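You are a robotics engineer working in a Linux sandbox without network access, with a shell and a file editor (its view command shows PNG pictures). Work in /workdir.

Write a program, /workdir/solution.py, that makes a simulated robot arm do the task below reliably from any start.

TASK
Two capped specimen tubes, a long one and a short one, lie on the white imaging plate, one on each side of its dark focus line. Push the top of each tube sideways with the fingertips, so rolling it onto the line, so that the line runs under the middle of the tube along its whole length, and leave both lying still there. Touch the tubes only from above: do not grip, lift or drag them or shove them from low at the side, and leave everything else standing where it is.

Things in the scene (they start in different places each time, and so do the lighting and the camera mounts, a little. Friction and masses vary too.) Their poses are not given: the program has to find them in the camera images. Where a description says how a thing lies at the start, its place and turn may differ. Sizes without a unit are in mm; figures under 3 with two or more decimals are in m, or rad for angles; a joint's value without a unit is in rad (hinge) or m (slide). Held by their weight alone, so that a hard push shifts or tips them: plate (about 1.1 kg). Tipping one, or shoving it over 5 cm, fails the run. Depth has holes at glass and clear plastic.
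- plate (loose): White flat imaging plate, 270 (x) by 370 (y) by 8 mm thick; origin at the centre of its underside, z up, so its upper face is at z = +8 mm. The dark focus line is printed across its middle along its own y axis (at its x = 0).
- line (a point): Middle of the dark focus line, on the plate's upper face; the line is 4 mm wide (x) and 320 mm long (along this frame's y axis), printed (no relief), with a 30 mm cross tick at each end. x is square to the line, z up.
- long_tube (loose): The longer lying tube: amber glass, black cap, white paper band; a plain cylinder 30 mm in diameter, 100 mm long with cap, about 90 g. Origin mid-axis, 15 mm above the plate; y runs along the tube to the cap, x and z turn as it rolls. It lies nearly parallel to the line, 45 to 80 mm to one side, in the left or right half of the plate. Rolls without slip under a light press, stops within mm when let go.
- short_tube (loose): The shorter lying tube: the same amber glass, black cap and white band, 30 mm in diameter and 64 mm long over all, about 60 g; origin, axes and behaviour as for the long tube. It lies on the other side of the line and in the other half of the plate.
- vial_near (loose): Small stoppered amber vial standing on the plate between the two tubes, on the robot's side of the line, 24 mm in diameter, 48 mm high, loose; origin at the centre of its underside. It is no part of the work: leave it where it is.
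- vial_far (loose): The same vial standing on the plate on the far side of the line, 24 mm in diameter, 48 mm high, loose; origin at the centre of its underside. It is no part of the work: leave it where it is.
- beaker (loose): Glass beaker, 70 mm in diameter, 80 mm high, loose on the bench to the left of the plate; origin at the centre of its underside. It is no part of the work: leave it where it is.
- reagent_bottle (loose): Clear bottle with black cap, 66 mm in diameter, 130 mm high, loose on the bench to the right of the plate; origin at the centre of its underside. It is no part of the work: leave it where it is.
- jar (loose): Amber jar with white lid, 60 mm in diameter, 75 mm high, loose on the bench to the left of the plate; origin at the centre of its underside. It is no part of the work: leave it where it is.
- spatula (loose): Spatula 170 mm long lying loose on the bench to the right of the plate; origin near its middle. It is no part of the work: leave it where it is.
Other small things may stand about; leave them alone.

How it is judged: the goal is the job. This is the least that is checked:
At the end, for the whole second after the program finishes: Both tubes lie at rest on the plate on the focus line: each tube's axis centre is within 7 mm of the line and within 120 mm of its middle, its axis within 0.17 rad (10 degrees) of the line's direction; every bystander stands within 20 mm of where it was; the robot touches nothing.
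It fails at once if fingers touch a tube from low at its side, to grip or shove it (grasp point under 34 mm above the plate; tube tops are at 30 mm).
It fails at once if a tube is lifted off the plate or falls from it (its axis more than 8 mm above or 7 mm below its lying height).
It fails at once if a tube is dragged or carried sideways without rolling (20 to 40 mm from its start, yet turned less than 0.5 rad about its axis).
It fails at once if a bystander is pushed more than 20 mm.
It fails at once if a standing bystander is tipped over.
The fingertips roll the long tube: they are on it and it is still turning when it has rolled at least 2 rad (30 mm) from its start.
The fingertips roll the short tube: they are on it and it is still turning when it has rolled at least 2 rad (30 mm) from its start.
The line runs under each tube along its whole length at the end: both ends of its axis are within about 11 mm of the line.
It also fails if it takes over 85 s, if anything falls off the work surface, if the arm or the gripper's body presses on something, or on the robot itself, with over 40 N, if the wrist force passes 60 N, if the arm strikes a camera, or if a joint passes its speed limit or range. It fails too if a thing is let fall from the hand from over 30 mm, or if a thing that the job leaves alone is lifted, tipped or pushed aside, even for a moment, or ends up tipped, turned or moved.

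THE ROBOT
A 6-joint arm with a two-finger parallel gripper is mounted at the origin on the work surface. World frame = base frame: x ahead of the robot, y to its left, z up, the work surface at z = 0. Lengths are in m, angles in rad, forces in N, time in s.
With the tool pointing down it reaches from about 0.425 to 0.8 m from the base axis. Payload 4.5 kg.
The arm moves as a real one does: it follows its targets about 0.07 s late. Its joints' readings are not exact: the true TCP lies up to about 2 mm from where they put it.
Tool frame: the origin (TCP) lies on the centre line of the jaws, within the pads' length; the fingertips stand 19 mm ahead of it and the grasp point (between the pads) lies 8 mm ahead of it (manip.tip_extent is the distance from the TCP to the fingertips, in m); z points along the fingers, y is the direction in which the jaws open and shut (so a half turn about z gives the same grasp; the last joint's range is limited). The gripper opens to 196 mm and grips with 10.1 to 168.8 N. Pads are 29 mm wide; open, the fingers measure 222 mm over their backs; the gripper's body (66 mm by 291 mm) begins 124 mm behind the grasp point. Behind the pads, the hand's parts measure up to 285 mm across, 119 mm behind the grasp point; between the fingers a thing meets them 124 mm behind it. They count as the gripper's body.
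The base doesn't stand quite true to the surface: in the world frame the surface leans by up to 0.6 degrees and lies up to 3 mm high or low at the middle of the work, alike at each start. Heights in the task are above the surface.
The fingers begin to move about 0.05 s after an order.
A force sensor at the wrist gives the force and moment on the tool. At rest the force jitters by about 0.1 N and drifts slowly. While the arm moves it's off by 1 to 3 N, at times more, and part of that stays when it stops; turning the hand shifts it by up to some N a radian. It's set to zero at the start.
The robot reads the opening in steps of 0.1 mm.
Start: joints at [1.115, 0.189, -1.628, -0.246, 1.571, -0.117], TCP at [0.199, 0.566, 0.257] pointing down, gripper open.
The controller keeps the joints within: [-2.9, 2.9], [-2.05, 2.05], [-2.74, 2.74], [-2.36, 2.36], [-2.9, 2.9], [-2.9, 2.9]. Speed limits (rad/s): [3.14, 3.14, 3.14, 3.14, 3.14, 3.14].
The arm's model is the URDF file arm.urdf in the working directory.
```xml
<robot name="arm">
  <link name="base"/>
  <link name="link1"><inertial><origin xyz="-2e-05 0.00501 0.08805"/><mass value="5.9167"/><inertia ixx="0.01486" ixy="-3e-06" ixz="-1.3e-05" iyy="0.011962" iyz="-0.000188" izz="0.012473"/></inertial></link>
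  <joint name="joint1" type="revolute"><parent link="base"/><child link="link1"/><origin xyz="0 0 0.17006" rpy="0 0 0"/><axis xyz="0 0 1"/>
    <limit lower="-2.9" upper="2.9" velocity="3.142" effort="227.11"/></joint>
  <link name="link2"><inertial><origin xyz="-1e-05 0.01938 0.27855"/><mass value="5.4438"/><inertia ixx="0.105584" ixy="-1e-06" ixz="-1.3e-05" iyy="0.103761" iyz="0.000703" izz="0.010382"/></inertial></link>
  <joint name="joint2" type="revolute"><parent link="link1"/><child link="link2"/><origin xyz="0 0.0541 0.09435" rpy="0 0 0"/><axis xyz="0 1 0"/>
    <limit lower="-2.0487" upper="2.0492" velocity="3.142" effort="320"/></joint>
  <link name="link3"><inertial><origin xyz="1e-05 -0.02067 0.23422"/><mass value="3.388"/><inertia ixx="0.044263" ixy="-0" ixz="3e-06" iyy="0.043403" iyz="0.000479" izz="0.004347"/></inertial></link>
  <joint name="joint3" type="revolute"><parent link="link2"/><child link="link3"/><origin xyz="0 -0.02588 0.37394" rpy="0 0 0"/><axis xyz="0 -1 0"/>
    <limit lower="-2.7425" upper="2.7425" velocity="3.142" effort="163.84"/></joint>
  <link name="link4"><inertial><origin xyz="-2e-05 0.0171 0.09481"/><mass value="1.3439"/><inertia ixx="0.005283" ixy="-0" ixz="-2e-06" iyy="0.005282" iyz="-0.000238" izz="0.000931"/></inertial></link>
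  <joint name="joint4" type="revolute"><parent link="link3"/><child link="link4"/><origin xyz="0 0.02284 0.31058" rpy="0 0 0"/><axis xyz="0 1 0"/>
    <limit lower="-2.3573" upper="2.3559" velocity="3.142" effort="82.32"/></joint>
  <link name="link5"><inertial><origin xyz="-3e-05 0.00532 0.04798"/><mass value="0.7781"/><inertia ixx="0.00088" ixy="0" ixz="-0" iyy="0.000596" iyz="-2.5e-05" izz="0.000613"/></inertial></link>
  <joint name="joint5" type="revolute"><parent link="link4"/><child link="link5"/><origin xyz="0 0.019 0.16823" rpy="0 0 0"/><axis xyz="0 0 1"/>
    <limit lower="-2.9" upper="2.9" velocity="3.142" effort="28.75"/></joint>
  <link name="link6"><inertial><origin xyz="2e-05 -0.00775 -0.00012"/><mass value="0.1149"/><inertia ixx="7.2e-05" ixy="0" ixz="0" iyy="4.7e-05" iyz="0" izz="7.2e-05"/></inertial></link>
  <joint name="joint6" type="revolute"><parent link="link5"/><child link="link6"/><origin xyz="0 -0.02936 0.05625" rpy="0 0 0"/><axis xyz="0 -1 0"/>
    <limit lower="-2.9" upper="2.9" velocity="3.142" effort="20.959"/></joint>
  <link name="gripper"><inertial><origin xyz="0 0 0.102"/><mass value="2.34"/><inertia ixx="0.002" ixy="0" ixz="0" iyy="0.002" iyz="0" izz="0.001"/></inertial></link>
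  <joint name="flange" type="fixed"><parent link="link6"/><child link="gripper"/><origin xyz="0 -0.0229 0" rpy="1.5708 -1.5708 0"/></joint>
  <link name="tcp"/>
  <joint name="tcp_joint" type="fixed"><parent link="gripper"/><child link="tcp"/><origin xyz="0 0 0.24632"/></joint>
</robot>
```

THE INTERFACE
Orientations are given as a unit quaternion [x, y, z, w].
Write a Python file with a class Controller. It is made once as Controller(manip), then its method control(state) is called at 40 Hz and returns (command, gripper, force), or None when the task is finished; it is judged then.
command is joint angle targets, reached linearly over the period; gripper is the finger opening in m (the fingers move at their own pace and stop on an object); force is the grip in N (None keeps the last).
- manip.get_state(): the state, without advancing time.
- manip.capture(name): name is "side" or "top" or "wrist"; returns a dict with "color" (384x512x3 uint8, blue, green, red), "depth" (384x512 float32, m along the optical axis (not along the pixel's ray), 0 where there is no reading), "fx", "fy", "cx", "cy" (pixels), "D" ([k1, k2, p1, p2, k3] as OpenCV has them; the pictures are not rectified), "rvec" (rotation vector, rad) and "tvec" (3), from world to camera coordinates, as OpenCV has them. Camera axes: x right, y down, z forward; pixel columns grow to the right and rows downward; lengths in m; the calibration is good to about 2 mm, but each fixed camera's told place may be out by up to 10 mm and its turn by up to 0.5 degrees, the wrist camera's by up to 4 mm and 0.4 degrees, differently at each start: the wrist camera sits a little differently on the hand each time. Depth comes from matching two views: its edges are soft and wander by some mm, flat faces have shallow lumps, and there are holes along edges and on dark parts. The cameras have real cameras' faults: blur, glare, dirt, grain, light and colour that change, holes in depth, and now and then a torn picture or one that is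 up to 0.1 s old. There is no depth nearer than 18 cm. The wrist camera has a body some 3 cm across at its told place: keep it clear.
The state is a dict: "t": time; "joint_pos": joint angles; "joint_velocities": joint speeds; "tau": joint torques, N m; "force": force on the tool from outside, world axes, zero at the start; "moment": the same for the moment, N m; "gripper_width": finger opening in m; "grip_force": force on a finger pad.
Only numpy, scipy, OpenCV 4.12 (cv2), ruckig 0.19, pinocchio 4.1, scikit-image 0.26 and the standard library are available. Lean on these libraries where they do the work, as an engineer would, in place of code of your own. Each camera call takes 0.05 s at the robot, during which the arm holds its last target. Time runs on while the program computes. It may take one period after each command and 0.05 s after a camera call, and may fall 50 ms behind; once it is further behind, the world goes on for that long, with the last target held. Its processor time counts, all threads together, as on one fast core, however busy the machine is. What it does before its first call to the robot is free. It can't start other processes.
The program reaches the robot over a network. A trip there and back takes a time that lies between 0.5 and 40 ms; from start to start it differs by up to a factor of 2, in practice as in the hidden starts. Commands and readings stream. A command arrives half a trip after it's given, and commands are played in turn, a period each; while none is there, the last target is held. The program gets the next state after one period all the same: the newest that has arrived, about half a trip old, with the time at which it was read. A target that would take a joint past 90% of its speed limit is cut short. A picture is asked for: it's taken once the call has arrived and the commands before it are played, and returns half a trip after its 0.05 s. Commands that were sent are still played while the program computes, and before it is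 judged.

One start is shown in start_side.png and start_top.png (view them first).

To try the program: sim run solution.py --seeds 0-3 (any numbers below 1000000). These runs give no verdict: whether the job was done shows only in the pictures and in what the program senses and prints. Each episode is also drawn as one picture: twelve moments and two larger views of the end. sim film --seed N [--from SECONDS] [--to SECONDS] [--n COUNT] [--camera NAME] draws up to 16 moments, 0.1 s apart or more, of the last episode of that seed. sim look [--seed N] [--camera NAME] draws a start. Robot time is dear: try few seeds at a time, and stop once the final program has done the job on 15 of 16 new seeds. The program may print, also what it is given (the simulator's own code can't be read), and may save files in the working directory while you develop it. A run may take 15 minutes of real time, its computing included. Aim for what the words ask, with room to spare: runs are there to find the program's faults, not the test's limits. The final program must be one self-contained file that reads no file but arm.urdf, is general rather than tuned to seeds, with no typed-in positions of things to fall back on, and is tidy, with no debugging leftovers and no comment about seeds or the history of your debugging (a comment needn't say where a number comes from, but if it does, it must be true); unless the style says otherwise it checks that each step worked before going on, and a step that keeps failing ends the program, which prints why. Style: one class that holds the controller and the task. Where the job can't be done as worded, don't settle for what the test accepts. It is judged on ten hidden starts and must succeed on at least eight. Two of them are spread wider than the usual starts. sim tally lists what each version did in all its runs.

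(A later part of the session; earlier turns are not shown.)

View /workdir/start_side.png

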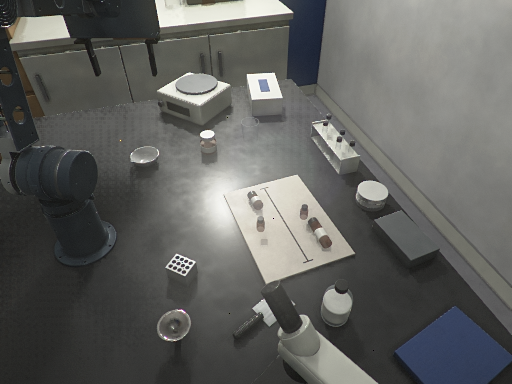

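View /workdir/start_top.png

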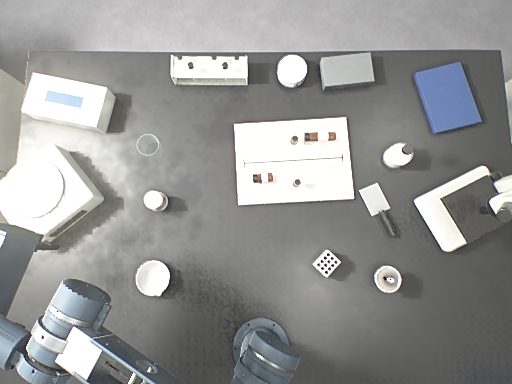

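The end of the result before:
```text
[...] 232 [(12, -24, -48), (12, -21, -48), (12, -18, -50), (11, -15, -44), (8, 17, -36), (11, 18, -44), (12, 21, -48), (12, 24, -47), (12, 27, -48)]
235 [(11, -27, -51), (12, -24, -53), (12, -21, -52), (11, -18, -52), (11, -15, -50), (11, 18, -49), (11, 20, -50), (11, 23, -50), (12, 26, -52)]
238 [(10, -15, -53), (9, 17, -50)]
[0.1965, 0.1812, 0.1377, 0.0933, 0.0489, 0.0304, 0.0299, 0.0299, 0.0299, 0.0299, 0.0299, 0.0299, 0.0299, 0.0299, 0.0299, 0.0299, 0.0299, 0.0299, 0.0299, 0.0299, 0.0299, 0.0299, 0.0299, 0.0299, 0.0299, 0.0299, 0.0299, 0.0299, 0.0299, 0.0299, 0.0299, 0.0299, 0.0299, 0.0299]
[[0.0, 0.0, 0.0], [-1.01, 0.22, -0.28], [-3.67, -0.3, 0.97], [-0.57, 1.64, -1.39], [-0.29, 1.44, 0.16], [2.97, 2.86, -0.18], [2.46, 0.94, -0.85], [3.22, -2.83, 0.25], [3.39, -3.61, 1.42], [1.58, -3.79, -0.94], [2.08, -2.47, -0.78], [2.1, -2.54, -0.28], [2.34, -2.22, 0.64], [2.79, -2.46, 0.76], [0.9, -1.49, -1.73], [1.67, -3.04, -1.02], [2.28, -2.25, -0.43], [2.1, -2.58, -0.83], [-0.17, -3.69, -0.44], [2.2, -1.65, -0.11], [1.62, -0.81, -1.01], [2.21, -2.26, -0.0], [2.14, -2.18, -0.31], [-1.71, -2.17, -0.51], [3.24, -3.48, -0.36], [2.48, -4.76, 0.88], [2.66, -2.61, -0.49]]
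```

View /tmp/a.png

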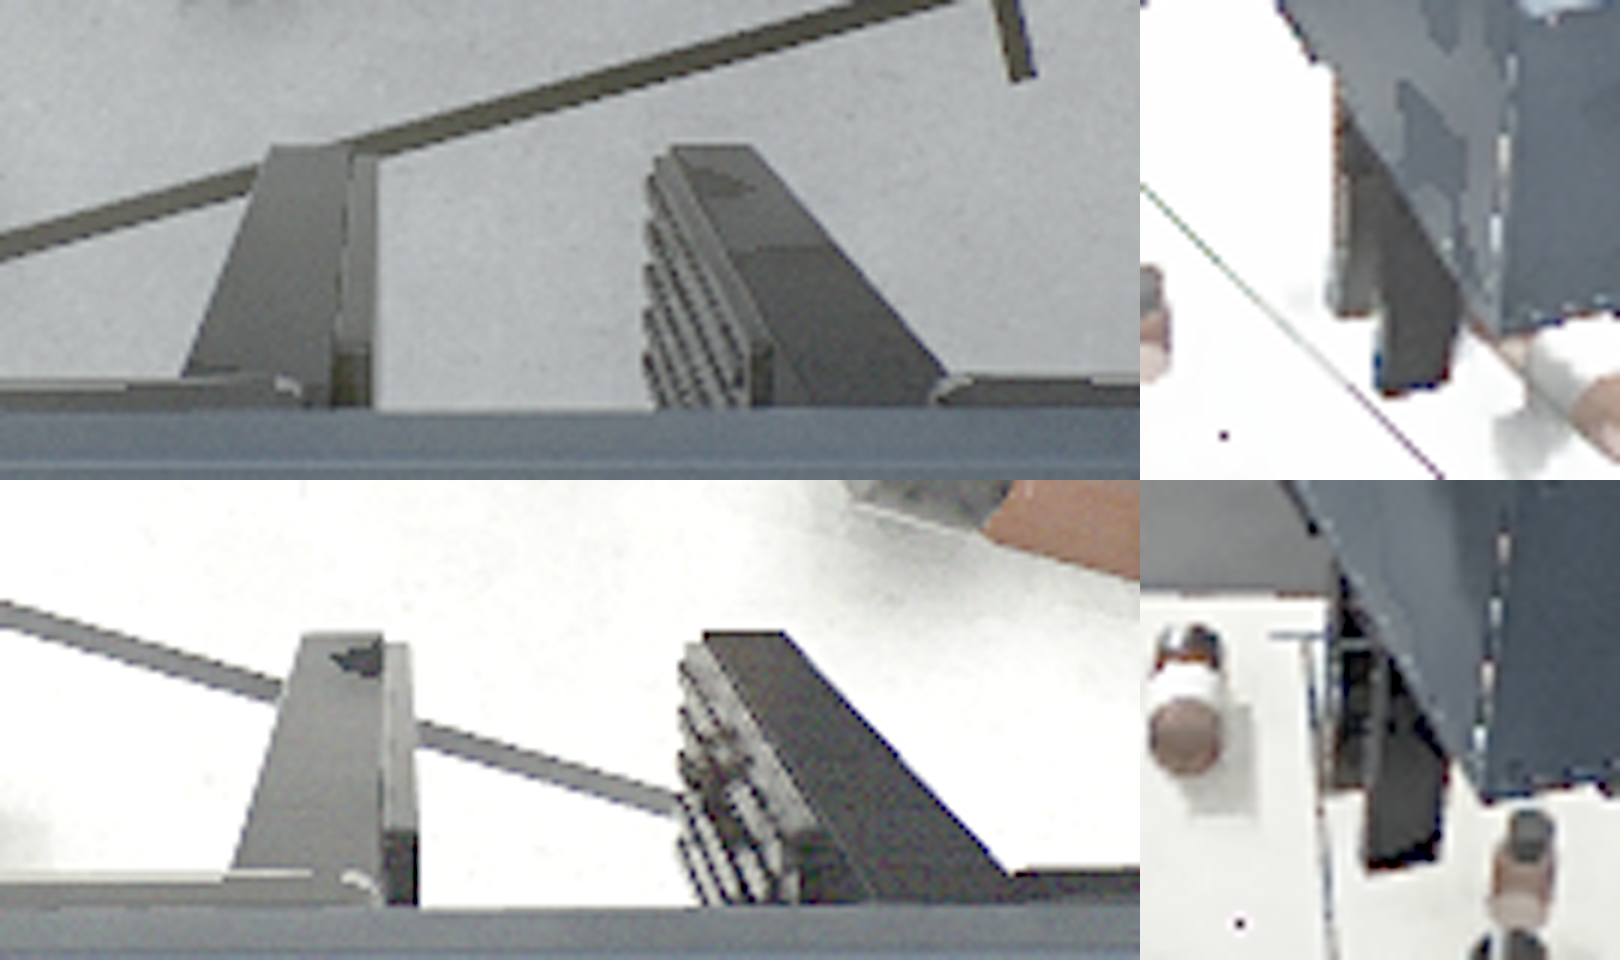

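```bash
cd /workdir; cat > dev/o.py <<'E'
import pickle,glob,cv2,numpy as np
def ortho(c,o,ex,ey,hx,hy,res):
    R=cv2.Rodrigues(np.array(c['rvec']))[0]; K=np.array([[c['fx'],0,c['cx']],[0,c['fy'],c['cy']],[0,0,1]])
    H=np.c_[R@ey*res,R@ex*res,R@(o-ex*hx-ey*hy)+c['tvec']]
    m=cv2.initUndistortRectifyMap(K,np.array(c['D']),np.linalg.inv(H),np.eye(3),(int(2*hy/res)+1,int(2*hx/res)+1),cv2.CV_32FC1)
    return cv2.remap(c['color'],*m,cv2.INTER_LINEAR)
rows=[]
for f in sorted(glob.glob('dev/ex_*.pkl')):
    caps,log=pickle.load(open(f,'rb'))
    t=ortho(caps[0],np.array([.6,0,.008]),np.array([1.,0,0]),np.array([0,1.,0]),.4,.5,.004)
    g=t.min(2)
    for th in range(100,250,30):
        for k in cv2.findContours((g>th).astype('u1'),cv2.RETR_EXTERNAL,cv2.CHAIN_APPROX_SIMPLE)[0]:
            r=cv2.minAreaRect(k)
            if abs(max(r[1])*4-370)<25 and abs(min(r[1])*4-270)<25: best=r; print(th,r)
    r=best; a=np.radians(r[2] if r[1][0]>r[1][1] else r[2]-90); o=np.array([.2+r[0][1]*.004,-.5+r[0][0]*.004,.023]); yaw=-a
    print(o,yaw)
    ex=np.array([np.cos(yaw),np.sin(yaw),0]); ey=np.array([-ex[1],ex[0],0])
    w=[c for c in caps if c['name']=='wrist']
    for c in (w[2],w[4]):
        im=ortho(c,o,ex,ey,.11,.19,.0005); F=im.astype('f4')
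        am=(F[...,2]-F[...,0])/(F[...,2]+F[...,0]+10)
        rows.append(np.hstack([im,cv2.cvtColor(np.clip(60+am*400,0,255).astype('u1'),cv2.COLOR_GRAY2BGR)]))
cv2.imwrite('/tmp/a.png',np.vstack(rows))
E
python3 dev/o.py
```

View /tmp/a.png

```text
190 ((130.2167205810547, 94.01539611816406), (68.217529296875, 92.63603210449219), 74.62374877929688)
220 ((130.1769256591797, 93.81538391113281), (67.62117004394531, 92.35420227050781), 74.74488067626953)
[0.57526154 0.0207077  0.023     ] 0.26625205998370743
160 ((107.51622009277344, 98.19730377197266), (92.85762023925781, 67.86031341552734), 17.10272979736328)
190 ((107.50540161132812, 98.23243713378906), (92.56352996826172, 67.34565734863281), 17.10272979736328)
220 ((107.51622009277344, 98.31051635742188), (92.07538604736328, 66.9711685180664), 16.990825653076172)
[ 0.59324207 -0.06993512  0.023     ] -0.296545850278495
```

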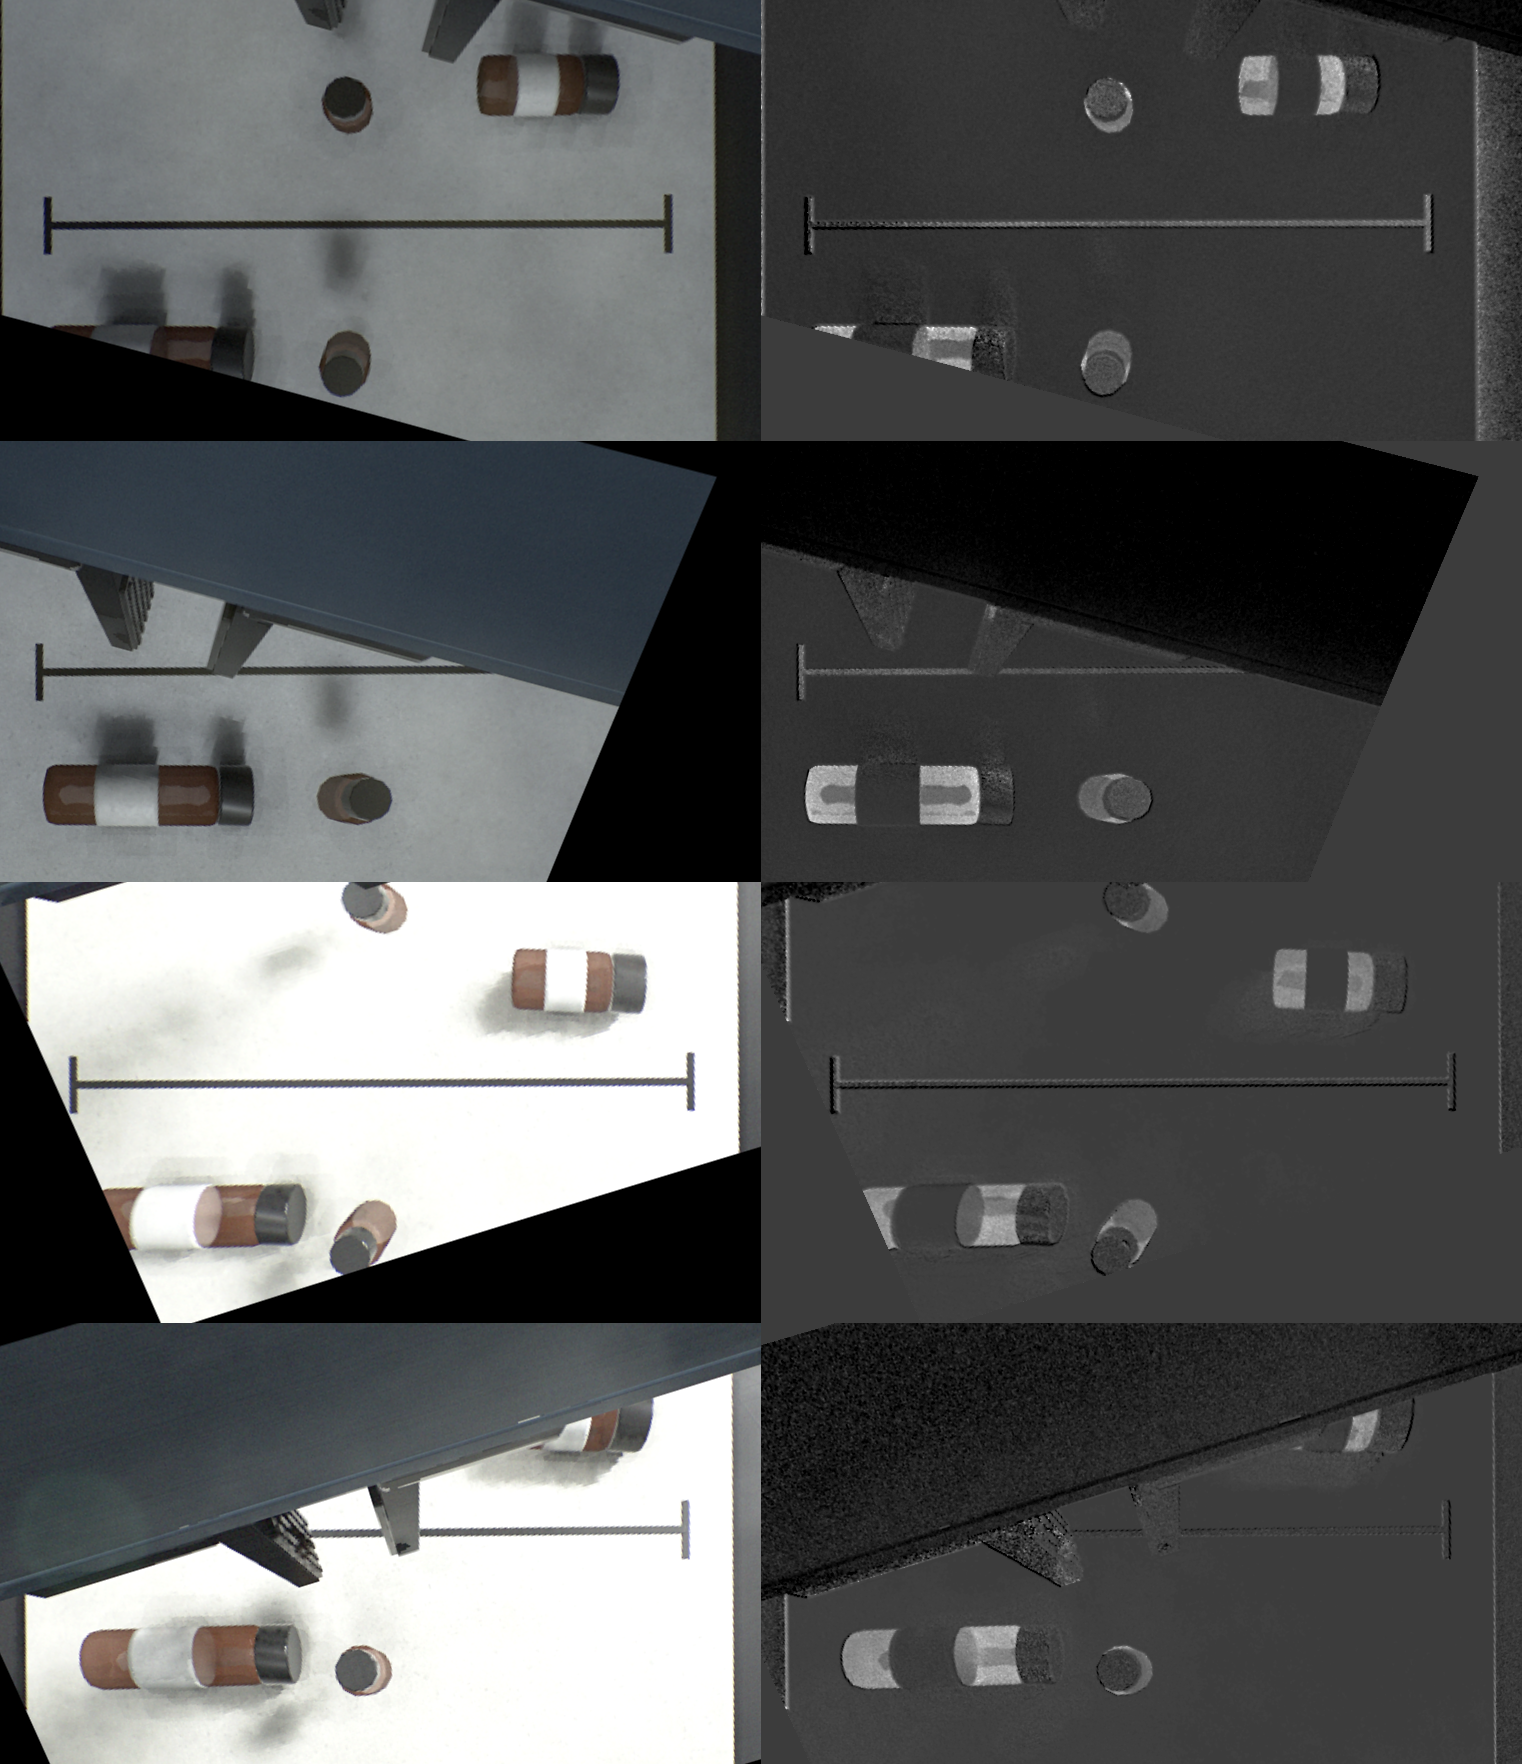

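```bash
cd /workdir; cat > solution.py <<'E'
"""Roll two lying tubes onto the focus line of the imaging plate with the fingertips.

The top camera finds the plate; the wrist camera finds the line and the tubes. A tube
under a flat fingertip travels half as far as the finger and so runs off the tip after
one tip width: each tube is rolled in several short strokes, with a look after each.
"""
from types import SimpleNamespace

import cv2
import numpy as np
import pinocchio as pin
import ruckig
from scipy import ndimage


class Controller:
    DT = 0.025
    TIME_LIMIT = 85.0

    # Sizes of the things (m). Spans run along a tube's axis, from its middle to the cap.
    PLATE_SIZE = (0.270, 0.370)
    PLATE_THICKNESS = 0.008
    LINE_LENGTH = 0.320
    RADIUS = 0.015
    TUBES = {
        "long": dict(length=0.100, glass=((-0.050, -0.025), (0.007, 0.035)), opening=0.050),
        "short": dict(length=0.064, glass=((-0.032, -0.015), (0.005, 0.017)), opening=0.026),
    }

    # The hand (m).
    FINGER_HALF_WIDTH = 0.012
    MAX_ROLL = 0.016            # per stroke; keeps the tube well inside the flat of the tips

    # Contact (N, m, s).
    TOUCH_FORCE = 2.5
    PRESS_FORCE = 7.0
    MAX_FORCE = 30.0
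    PRESS_GAIN = 0.0004         # m/s of height per N of force error
    STROKE_SPEED = 0.035

    # When a tube counts as placed (m, rad).
    OFFSET_GOAL = 0.0015
    SKEW_GOAL = 0.03

    class Failure(Exception):
        """A step failed for good."""

    def __init__(self, manip):
        self.manip = manip
        self.model = pin.buildModelFromUrdf("arm.urdf")
        self.data = self.model.createData()
        self.tcp = self.model.getFrameId("tcp")
        self.otg = ruckig.Ruckig(4, self.DT)
        self.motion = ruckig.InputParameter(4)
        self.motion_out = ruckig.OutputParameter(4)
        self.state = None
        self.q = None               # last joint targets
        self.pose = None            # last fingertip target: x, y, z, yaw
        self.opening = 0.04
        self.plate = None           # frame on the plate's face, at the middle of the line
        self.camera_shift = np.zeros(3)
        self.task = self.run()

    def control(self, state):
        self.state = state
        try:
            next(self.task)
        except StopIteration:
            return None
        return self.q, self.opening, 40.0

    # ------------------------------------------------------------------ task

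    def run(self):
        self.q = np.array(self.state["joint_pos"], float)
        hand = self.forward(self.q)
        tip = hand.act(np.array([0.0, 0.0, self.manip.tip_extent]))
        self.pose = np.r_[tip, np.arctan2(hand.rotation[1, 0], hand.rotation[0, 0])]
        try:
            yield from self.retry("find the plate", self.find_plate)
            yield from self.move(self.over(-0.075, 0.0, 0.20), fast=True)
            yield from self.wait(0.3)
            yield from self.retry("see the fingers", self.align_camera)
            tubes = yield from self.retry("find the line and the tubes", self.survey)
            for tube in tubes:
                yield from self.place(tube)
        except self.Failure as failure:
            print(f"Stopped at {self.state['t']:.1f} s: {failure}")
        yield from self.move(self.pose + [0, 0, 0.04, 0])
        yield from self.wait(0.2)

    def retry(self, what, step, *args):
        """Repeat a looking step until it gives a result."""
        for _ in range(5):
            result = step(*args)
            if result is not None:
                return result
            yield from self.wait(0.15)
        raise self.Failure(f"could not {what}")

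    def place(self, tube):
        """Roll one tube until the camera sees it on the line."""
        self.opening = tube.opening
        yield from self.move(self.pose_at_height(0.09), within=0.015)
        yield from self.move(self.over(tube.x - 0.035, tube.y, 0.09), within=0.015, fast=True)
        for _ in range(10):
            yield from self.look(tube)
            print(f"{self.state['t']:5.1f} s  {tube.name} tube: {tube.x * 1e3:+.1f} mm from the line, "
                  f"{tube.y * 1e3:+.1f} mm along it, skew {np.degrees(tube.skew):+.1f} deg")
            if abs(tube.x) < self.OFFSET_GOAL and abs(tube.skew) < self.SKEW_GOAL:
                return
            strokes = np.ceil(abs(tube.x) / self.MAX_ROLL)
            yield from self.stroke(tube, -tube.x / strokes, np.clip(-tube.skew, -0.05, 0.05))
        raise self.Failure(f"the {tube.name} tube does not settle on the line")

    def look(self, tube):
        yield from self.move(self.over(tube.x - 0.035, tube.y, 2 * self.RADIUS + 0.025))
        yield from self.wait(0.2)
        yield from self.retry(f"see the {tube.name} tube", self.track, tube)

    def stroke(self, tube, roll, turn):
        """Press on the tube's top, roll it by `roll` while steering it by `turn`, let go."""
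        top = 2 * self.RADIUS

        def fingers(share, height):
            skew = tube.skew + turn * share
            travel = roll * (2 * share - 0.5)
            heading = tube.skew + turn * share / 2
            return self.over(tube.x + travel * np.cos(heading), tube.y + travel * np.sin(heading),
                             height, skew)

        height = top + 0.006 if tube.top is None else tube.top + 0.0015
        yield from self.move(fingers(0, height + 0.008), within=0.006)
        yield from self.move(fingers(0, height))
        yield from self.wait(0.15)
        zero = np.mean((yield from self.wait(0.1)))
        self.phase = "touch"
        while self.state["force"][2] - zero < self.TOUCH_FORCE:
            height -= 0.004 * self.DT
            if height < top - 0.006:
                raise self.Failure(f"the fingers did not meet the {tube.name} tube")
            yield from self.step(fingers(0, height))
        steps = int(max(1.5 * 2 * abs(roll) / self.STROKE_SPEED, 0.5) / self.DT)
        ramp = np.linspace(0, 1, steps)
        self.phase = "roll"
        for i, share in enumerate(np.r_[np.zeros(20), ramp ** 2 * (3 - 2 * ramp), np.ones(10)]):
            force = self.state["force"][2] - zero
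            if force > self.MAX_FORCE:
                raise self.Failure(f"too much force on the {tube.name} tube")
            height += self.PRESS_GAIN * (force - self.PRESS_FORCE) * self.DT
            if i == 19:
                tube.top = height
            yield from self.step(fingers(share, height))
        self.phase = "lift"
        for _ in range(8):
            height += 0.006 * self.DT
            yield from self.step(fingers(1, height))
        yield from self.move(fingers(1, height + 0.015), within=0.010)
        self.phase = "free"
        tube.x += roll
        tube.y += roll * tube.skew

    # ---------------------------------------------------------------- motion

    def over(self, x, y, height, skew=0.0):
        """Fingertip pose over a place on the plate, the jaws along the line turned by skew."""
        yaw = np.arctan2(self.plate.rotation[1, 0], self.plate.rotation[0, 0])
        return np.r_[self.plate.act(np.array([x, y, height])), yaw + skew]

    def pose_at_height(self, height):
        pose = self.pose.copy()
        pose[2] = max(pose[2], self.plate.translation[2] + height)
        return pose

    def forward(self, q):
        pin.framesForwardKinematics(self.model, self.data, q)
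        return self.data.oMf[self.tcp].copy()

    def step(self, pose):
        """Command a fingertip pose, hand pointing down, for one period."""
        rotation = pin.rpy.rpyToMatrix(np.pi, 0.0, pose[3])
        position = pose[:3] - rotation[:, 2] * self.manip.tip_extent
        q = self.q.copy()
        for _ in range(10):
            hand = self.forward(q)
            error = np.r_[position - hand.translation, pin.log3(rotation @ hand.rotation.T)]
            if np.abs(error).max() < 1e-7:
                break
            jacobian = pin.computeFrameJacobian(self.model, self.data, q, self.tcp,
                                                pin.LOCAL_WORLD_ALIGNED)
            q += np.linalg.solve(jacobian, error)
        else:
            raise self.Failure("a pose is out of reach")
        self.q, self.pose = q, np.array(pose)
        yield

    def move(self, pose, within=0.0, fast=False):
        """Move to a pose; with `within`, hand over to the next move that far before it."""
        motion = self.motion
        motion.current_position = self.pose
        motion.target_position = pose
        motion.max_velocity = [0.4, 0.4, 0.3, 1.2] if fast else [0.2, 0.2, 0.15, 0.6]
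        motion.max_acceleration = [1.0, 1.0, 1.0, 3.0]
        motion.max_jerk = [8.0, 8.0, 8.0, 25.0]
        while True:
            result = self.otg.update(motion, self.motion_out)
            self.motion_out.pass_to_input(motion)
            yield from self.step(np.array(self.motion_out.new_position))
            if result != ruckig.Result.Working or np.linalg.norm(self.pose[:3] - pose[:3]) < within:
                return

    def wait(self, seconds):
        """Hold still; returns the upward forces read meanwhile."""
        forces = []
        for _ in range(round(seconds / self.DT)):
            yield
            forces.append(self.state["force"][2])
        return forces

    # ------------------------------------------------------------ perception

    def capture(self, name):
        shot = self.manip.capture(name)
        pose = pin.SE3(cv2.Rodrigues(np.array(shot["rvec"], float))[0],
                       np.array(shot["tvec"], float).ravel()).inverse()
        if name == "wrist":
            pose.translation += self.forward(self.q).rotation @ self.camera_shift
        matrix = np.array([[shot["fx"], 0, shot["cx"]], [0, shot["fy"], shot["cy"]], [0, 0, 1.0]])
        return SimpleNamespace(color=shot["color"], depth=shot["depth"], pose=pose,
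                               matrix=matrix, distortion=np.array(shot["D"], float))

    @staticmethod
    def points(view, frame, stride):
        """The view's depth readings as points in the given frame."""
        rows, cols = np.nonzero(view.depth[::stride, ::stride] > 0)
        if not len(rows):
            return np.zeros((0, 3))
        pixels = np.c_[cols, rows] * float(stride)
        rays = cv2.undistortPoints(pixels[:, None], view.matrix, view.distortion)[:, 0]
        points = np.c_[rays, np.ones(len(rays))] * view.depth[rows * stride, cols * stride, None]
        camera = frame.actInv(view.pose)
        return points @ camera.rotation.T + camera.translation

    @staticmethod
    def rectify(view, frame, xs, ys):
        """The picture laid onto the frame's xy plane, with rows at xs and columns at ys."""
        plane = view.pose.actInv(frame)
        to_camera = np.c_[plane.rotation[:, 1] * (ys[1] - ys[0]), plane.rotation[:, 0] * (xs[1] - xs[0]),
                          plane.act(np.array([xs[0], ys[0], 0.0]))]
        maps = cv2.initUndistortRectifyMap(view.matrix, view.distortion, np.linalg.inv(to_camera),
                                           np.eye(3), (len(ys), len(xs)), cv2.CV_32FC1)
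        return cv2.remap(view.color, *maps, cv2.INTER_LINEAR).astype(np.float32)

    @staticmethod
    def offset(x, y, z, yaw=0.0):
        return pin.SE3(pin.rpy.rpyToMatrix(0.0, 0.0, float(yaw)), np.array([x, y, z], float))

    @staticmethod
    def fit_line(ys, xs, tolerance):
        """Consensus fit of x = slope * y + offset; returns slope, offset and the inliers."""
        first, second = np.random.default_rng(0).integers(len(ys), size=(2, 200))
        run = ys[second] - ys[first]
        slopes = (xs[second] - xs[first]) / np.where(run == 0, 1e-9, run)
        misses = np.abs(xs - xs[first, None] - slopes[:, None] * (ys - ys[first, None]))
        inliers = misses[np.minimum(misses, tolerance).sum(axis=1).argmin()] < tolerance
        for _ in range(2):
            if inliers.sum() < 3:
                return 0.0, 0.0, np.zeros(len(ys), bool)
            slope, offset = np.polyfit(ys[inliers], xs[inliers], 1)
            inliers = np.abs(xs - slope * ys - offset) < tolerance
        return slope, offset, inliers

    @staticmethod
    def peaks(response, xs):
        """Place (between the samples) and height of each column's maximum."""
        rows, cols = response[1:-1].argmax(axis=0) + 1, np.arange(response.shape[1])
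        before, peak, after = (response[rows + i, cols] for i in (-1, 0, 1))
        shift = 0.5 * (after - before) / np.maximum(2 * peak - before - after, 1e-9)
        return xs[rows] + np.clip(shift, -1, 1) * (xs[1] - xs[0]), peak

    @staticmethod
    def amber(image):
        """How much redder than the plate each pixel is; shadows leave this unchanged."""
        redness = (image[..., 2] - image[..., 0]) / (image[..., 2] + image[..., 0] + 10)
        grey = image.mean(axis=2)
        return redness - np.median(redness[grey >= np.percentile(grey, 70)])

    def find_plate(self):
        """Rough plate pose: the bright rectangle of the plate's size in a fixed camera."""
        cell = 0.003
        xs, ys = np.arange(0.15, 1.05, cell), np.arange(-0.6, 0.6, cell)
        disc = cv2.getStructuringElement(cv2.MORPH_ELLIPSE, (17, 17))
        for name in ("top", "side"):
            image = self.rectify(self.capture(name), self.offset(0, 0, self.PLATE_THICKNESS), xs, ys)
            grey = cv2.GaussianBlur(image.mean(axis=2), (0, 0), 1.0)
            found = []
            for level in range(60, 255, 12):
                mask = ndimage.binary_fill_holes(grey > level).astype(np.uint8)
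                mask = cv2.morphologyEx(mask, cv2.MORPH_OPEN, disc)
                for contour in cv2.findContours(mask, cv2.RETR_EXTERNAL, cv2.CHAIN_APPROX_SIMPLE)[0]:
                    (col, row), (first, second), angle = cv2.minAreaRect(contour)
                    misfit = np.abs(np.sort([first, second]) * cell - self.PLATE_SIZE).max()
                    if misfit < 0.025 and cv2.contourArea(contour) > 0.88 * first * second:
                        yaw = -np.radians(angle if first > second else angle - 90)
                        yaw = (yaw + np.pi / 2) % np.pi - np.pi / 2
                        found.append((misfit, xs[0] + row * cell, ys[0] + col * cell, yaw))
            if found:
                _, x, y, yaw = min(found)
                self.plate = self.offset(x, y, self.PLATE_THICKNESS, yaw)
                return self.plate
        return None

    def align_camera(self):
        """Correct the wrist camera's told place by where it sees the fingers."""
        points = self.points(self.capture("wrist"), self.forward(self.q), 1)
        x, y, z = points.T
        half = self.state["gripper_width"] / 2
        near = (np.abs(x - self.FINGER_HALF_WIDTH) < 0.009) & (z > -0.035) & (z < 0.005)
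        fingers = [near & (np.abs(y - side * (half + 0.007)) < 0.016) for side in (-1, 1)]
        if min(finger.sum() for finger in fingers) < 25:
            return None
        seen = np.mean([np.median(points[finger], axis=0) for finger in fingers], axis=0)
        self.camera_shift[:2] += [self.FINGER_HALF_WIDTH - seen[0], -seen[1]]
        print("finger", seen)
        return self.camera_shift

    def level_plate(self, view):
        """Fit the plate frame's height and tilt to the depth picture."""
        points = self.points(view, self.plate, 4)
        points = points[(np.abs(points[:, :2]) < np.array(self.PLATE_SIZE) / 2 - 0.025).all(axis=1)
                        & (np.abs(points[:, 2]) < 0.02)]
        if len(points) < 300:
            return False
        design, heights = np.c_[points[:, :2], np.ones(len(points))], points[:, 2]
        plane = np.array([0, 0, np.median(heights)])
        for band in (0.008, 0.004, 0.003):
            flat = np.abs(heights - design @ plane) < band
            plane = np.linalg.lstsq(design[flat], heights[flat], rcond=None)[0]
        self.plate = self.plate * pin.SE3(pin.exp3(np.array([plane[1], -plane[0], 0.0])),
                                          np.array([0, 0, plane[2]]))
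        print("plane", self.plate.rotation[:, 2], self.plate.translation)
        return True

    def find_line(self, view, search, hidden=None):
        """The focus line in the plate frame as slope, offset and the ys where it shows."""
        cell, flank = 0.0005, 10
        xs, ys = np.arange(-search - 0.005, search + 0.005, cell), np.arange(-0.185, 0.185, 0.001)
        grey = cv2.GaussianBlur(self.rectify(view, self.plate, xs, ys).mean(axis=2), (0, 0), 1.0, sigmaY=2.5)
        before, middle, after = grey[:-2 * flank], grey[flank:-flank], grey[2 * flank:]
        dimmer = np.minimum(before, after)
        stripe = (dimmer - middle) / (dimmer + 20) > 0.15
        places, contrast = self.peaks(stripe * (1 - 2 * middle / (before + after + 1)), xs[flank:-flank])
        shows = contrast > 0.2
        if hidden is not None:
            shows &= (ys < hidden[0]) | (ys > hidden[1])
        if shows.sum() < 50:
            return None
        slope, offset, inliers = self.fit_line(ys[shows], places[shows], 0.0007)
        return (slope, offset, ys[shows][inliers]) if inliers.sum() >= 50 else None

    def match_tube(self, view, tube, xs, ys):
        """Best match of the tube's glass, band and cap: score, x, y and the cap's side."""
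        cell, pad = xs[1] - xs[0], 60
        xs_wide = xs[0] + cell * np.arange(-pad, len(xs) + pad)
        ys_wide = ys[0] + cell * np.arange(-pad, len(ys) + pad)
        image = self.rectify(view, self.plate * self.offset(0, 0, self.RADIUS), xs_wide, ys_wide)
        amber = cv2.blur(self.amber(image), (3, 3))
        glass = np.clip(amber / 0.12, 0, 1)
        grey = image.mean(axis=2)
        dark = np.clip(2 * (1 - grey / np.percentile(grey, 70)), 0, 1) * (1 - glass / 2)

        def mean(layer, across, along):
            size = [max(1, round(abs(b - a) / cell)) for a, b in (along, across)]
            row, col = (pad + round((a + b) / 2 / cell) for a, b in (across, along))
            return cv2.blur(layer, size)[row:row + len(xs), col:col + len(ys)]

        best = []
        body = (-self.RADIUS + 0.001, self.RADIUS - 0.001)
        for side in (-1, 1):
            (a, b), (c, d) = side * np.array(tube.glass)
            score = (mean(glass, body, (a, b)) + mean(glass, body, (c, d))
                     + mean(dark, body, (d, side * tube.length / 2))
                     - mean(glass, body, (b, c)) - mean(glass, body, (a - side * 0.008, a))
                     - mean(dark, body, (b, c)) / 2)
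            row, col = np.unravel_index(score.argmax(), score.shape)
            best.append((float(score[row, col]), xs[row], ys[col], side))
        return max(best)

    def fit_tube(self, view, tube, x, y, side):
        """Refine a match from the two long edges of the glass: x, y and skew."""
        cell, skew = 0.0005, 0.0
        xs, ys = np.arange(-0.030, 0.030, cell), np.arange(-0.060, 0.060, cell)
        glass = np.any([(side * ys > a + 0.003) & (side * ys < b - 0.002) for a, b in tube.glass], axis=0)
        for search in (0.008, 0.003):
            image = self.rectify(view, self.plate * self.offset(x, y, self.RADIUS, skew), xs, ys)
            rise = ndimage.gaussian_filter(self.amber(image), (1.6, 2.0), order=(1, 0))[:, glass]
            edges = []
            for sign in (-1, 1):
                near = np.abs(xs - sign * self.RADIUS) < search
                edges.append(self.peaks(-sign * rise[near], xs[near])[0])
            whole = np.abs(edges[1] - edges[0] - 2 * self.RADIUS) < 0.0025
            if whole.mean() < 0.5:
                return None
            slope, offset, inliers = self.fit_line(ys[glass][whole], np.mean(edges, axis=0)[whole], 0.0005)
            if inliers.sum() < 0.45 * glass.sum():
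                return None
            x, skew = x + offset, skew - np.arctan(slope)
        return x, y, skew

    def survey(self):
        """From above the whole plate, fix the line's frame and find both tubes."""
        view = self.capture("wrist")
        line = self.find_line(view, 0.035) if self.level_plate(view) else None
        if line is None:
            return None
        slope, offset, ys = line
        middle = (ys.min() + ys.max()) / 2 if abs(np.ptp(ys) - self.LINE_LENGTH) < 0.02 else 0.0
        self.plate = self.plate * self.offset(offset + slope * middle, middle, 0, -np.arctan(slope))

        tubes = [SimpleNamespace(name=name, top=None, **sizes) for name, sizes in self.TUBES.items()]
        ys = np.arange(-0.15, 0.15, 0.001)
        near, far = np.arange(-0.105, -0.02, 0.001), np.arange(0.02, 0.105, 0.001)
        choices = [[self.match_tube(view, tube, xs, ys) for tube, xs in zip(tubes, sides)]
                   for sides in ((near, far), (far, near))]
        matches = max(choices, key=lambda choice: sum(match[0] for match in choice))
        print(np.round(choices, 3).tolist())
        for tube, (score, tube.x, tube.y, _) in zip(tubes, matches):
            if score < 1.2:
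                return None
        return sorted(tubes, key=lambda tube: -tube.y)

    def track(self, tube):
        """Measure the tube again near its expected place, against the line in the same picture."""
        view = self.capture("wrist")
        window = np.arange(-0.025, 0.025, 0.001)
        score, x, y, side = self.match_tube(view, tube, tube.x + window, tube.y + window)
        fit = self.fit_tube(view, tube, x, y, side) if score > 1.2 else None
        if fit is None:
            return None
        x, y, skew = fit
        reach = tube.length / 2 + 0.012
        line = self.find_line(view, 0.008, (y - reach, y + reach)) if x < 0.02 else None
        if line is not None:
            slope, offset, _ = line
            print("   line", round(slope, 4), round(offset + slope * y, 4), len(_), round(score, 2))
            self.plate = self.plate * self.offset(offset, 0, 0, -np.arctan(slope))
            x, skew = x - offset - slope * y, skew + np.arctan(slope)
        tube.x, tube.y, tube.skew = x, y, skew
        return tube
E
cat > dev/mk.sh <<'E'
#!/bin/bash
# builds dev/logged.py = solution.py + logging
cd /workdir; cat ${1:-solution.py} > dev/logged.py; cat >> dev/logged.py <<'P'

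import pickle, time
_C = Controller
class _M:
    def __init__(s, m, o): s.m=m; s.o=o; s.tip_extent=m.tip_extent
    def get_state(s): return s.m.get_state()
    def capture(s, n):
        c=s.m.capture(n); s.o.caps.append(dict(c, name=n, q=s.o.q.copy(), t=s.o.state['t'], w=s.o.state['gripper_width'])); return c
class Controller(_C):
    def __init__(s, m):
        s.caps=[]; s.log=[]; s.phase='free'; super().__init__(_M(m, s))
    def control(s, st):
        r=super().control(st)
        s.log.append(dict(st, cmd=s.q.copy(), pose=s.pose.copy(), phase=s.phase))
        if r is None:
            f=f'dev/run_{int(time.time()*10)}_{int(s.plate.translation[0]*1e4) if s.plate is not None else 0}.pkl'; pickle.dump((s.caps,s.log),open(f,'wb')); print(f)
        return r
P
E
chmod +x dev/mk.sh
cat > dev/off.py <<'E'
import sys,pickle,glob,numpy as np,time; sys.path.insert(0,'.')
from solution import Controller
class M:
    tip_extent=.019
    def capture(s,n): return s.c
for f in sorted(glob.glob('dev/ex_*.pkl')):
    caps,log=pickle.load(open(f,'rb')); m=M(); c=Controller(m); c.state=log[-1]
    m.c=caps[0]; t=time.time(); print(c.find_plate().translation,time.time()-t)
    w=[k for k in caps if k['name']=='wrist']
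    m.c=w[1]; c.q=w[1]['q']; print(c.align_camera()); t=time.time(); tubes=c.survey(); print(tubes,time.time()-t)
    if tubes:
      for k in w[1:]:
        m.c=k;c.q=k['q']
        for tb in tubes:
            t=time.time(); r=c.track(tb); print(tb.name, r and (round(r.x,4),round(r.y,4),round(np.degrees(r.skew),2)),time.time()-t)
E
python3 dev/off.py
```

```text
[0.5759426 0.0211019 0.008    ] 0.13222026824951172
finger [ 0.01166696 -0.00293696 -0.01873483]
[0.00033304 0.00293696 0.        ]
plane [ 3.64262384e-05 -1.20700509e-02  9.99927154e-01] [0.5759426  0.0211019  0.01181274]
[[[1.195, -0.05, 0.149, 1.0], [1.034, 0.047, -0.149, 1.0]], [[2.458, 0.065, -0.106, 1.0], [2.107, -0.067, 0.094, 1.0]]]
[namespace(name='short', top=None, length=0.064, glass=((-0.032, -0.015), (0.005, 0.017)), opening=0.026, x=np.float64(-0.06699999999999996), y=np.float64(0.09400000000000022)), namespace(name='long', top=None, length=0.1, glass=((-0.05, -0.025), (0.007, 0.035)), opening=0.05, x=np.float64(0.06500000000000004), y=np.float64(-0.10599999999999996))] 0.05517840385437012
short None 0.007767200469970703
long (np.float64(0.0641), np.float64(-0.106), np.float64(-0.51)) 0.012069463729858398
   line -0.0 0.0001 232 2.4
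short (np.float64(-0.0691), np.float64(0.094), np.float64(0.27)) 0.013430595397949219
long None 0.00781702995300293
short None 0.009170055389404297
long (np.float64(0.0491), np.float64(-0.123), np.float64(0.0)) 0.013938188552856445
short None 0.005261421203613281
long (np.float64(0.0639), np.float64(-0.106), np.float64(-0.51)) 0.012752294540405273
[ 0.5930424  -0.06936072  0.008     ] 0.11457276344299316
finger [ 0.0112916   0.00032636 -0.01666062]
[ 0.0007084  -0.00032636  0.        ]
plane [-8.46998256e-04 -1.63846633e-02  9.99865404e-01] [ 0.5930424  -0.06936072  0.01260399]
[[[1.395, -0.051, 0.149, 1.0], [1.357, 0.065, -0.147, 1.0]], [[2.553, 0.064, -0.092, 1.0], [2.654, -0.051, 0.101, 1.0]]]
[namespace(name='short', top=None, length=0.064, glass=((-0.032, -0.015), (0.005, 0.017)), opening=0.026, x=np.float64(-0.05099999999999995), y=np.float64(0.10100000000000023)), namespace(name='long', top=None, length=0.1, glass=((-0.05, -0.025), (0.007, 0.035)), opening=0.05, x=np.float64(0.06400000000000004), y=np.float64(-0.09199999999999994))] 0.05613255500793457
   line -0.0 -0.0 230 2.65
short (np.float64(-0.0515), np.float64(0.101), np.float64(-2.94)) 0.013877630233764648
long (np.float64(0.0635), np.float64(-0.092), np.float64(1.31)) 0.009918928146362305
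   line 0.0001 0.0002 229 2.56
short (np.float64(-0.0517), np.float64(0.101), np.float64(-2.84)) 0.012423038482666016
long (np.float64(0.0636), np.float64(-0.092), np.float64(1.44)) 0.014154195785522461
   line -0.0002 -0.0001 107 2.51
short (np.float64(-0.0515), np.float64(0.098), np.float64(-2.94)) 0.021239757537841797
long None 0.010774612426757812
short None 0.00688481330871582
long (np.float64(0.0646), np.float64(-0.095), np.float64(1.29)) 0.011810541152954102
/workdir/solution.py:370: RuntimeWarning: divide by zero encountered in divide
  dark = np.clip(2 * (1 - grey / np.percentile(grey, 70)), 0, 1) * (1 - glass / 2)
/workdir/solution.py:370: RuntimeWarning: invalid value encountered in divide
  dark = np.clip(2 * (1 - grey / np.percentile(grey, 70)), 0, 1) * (1 - glass / 2)
```

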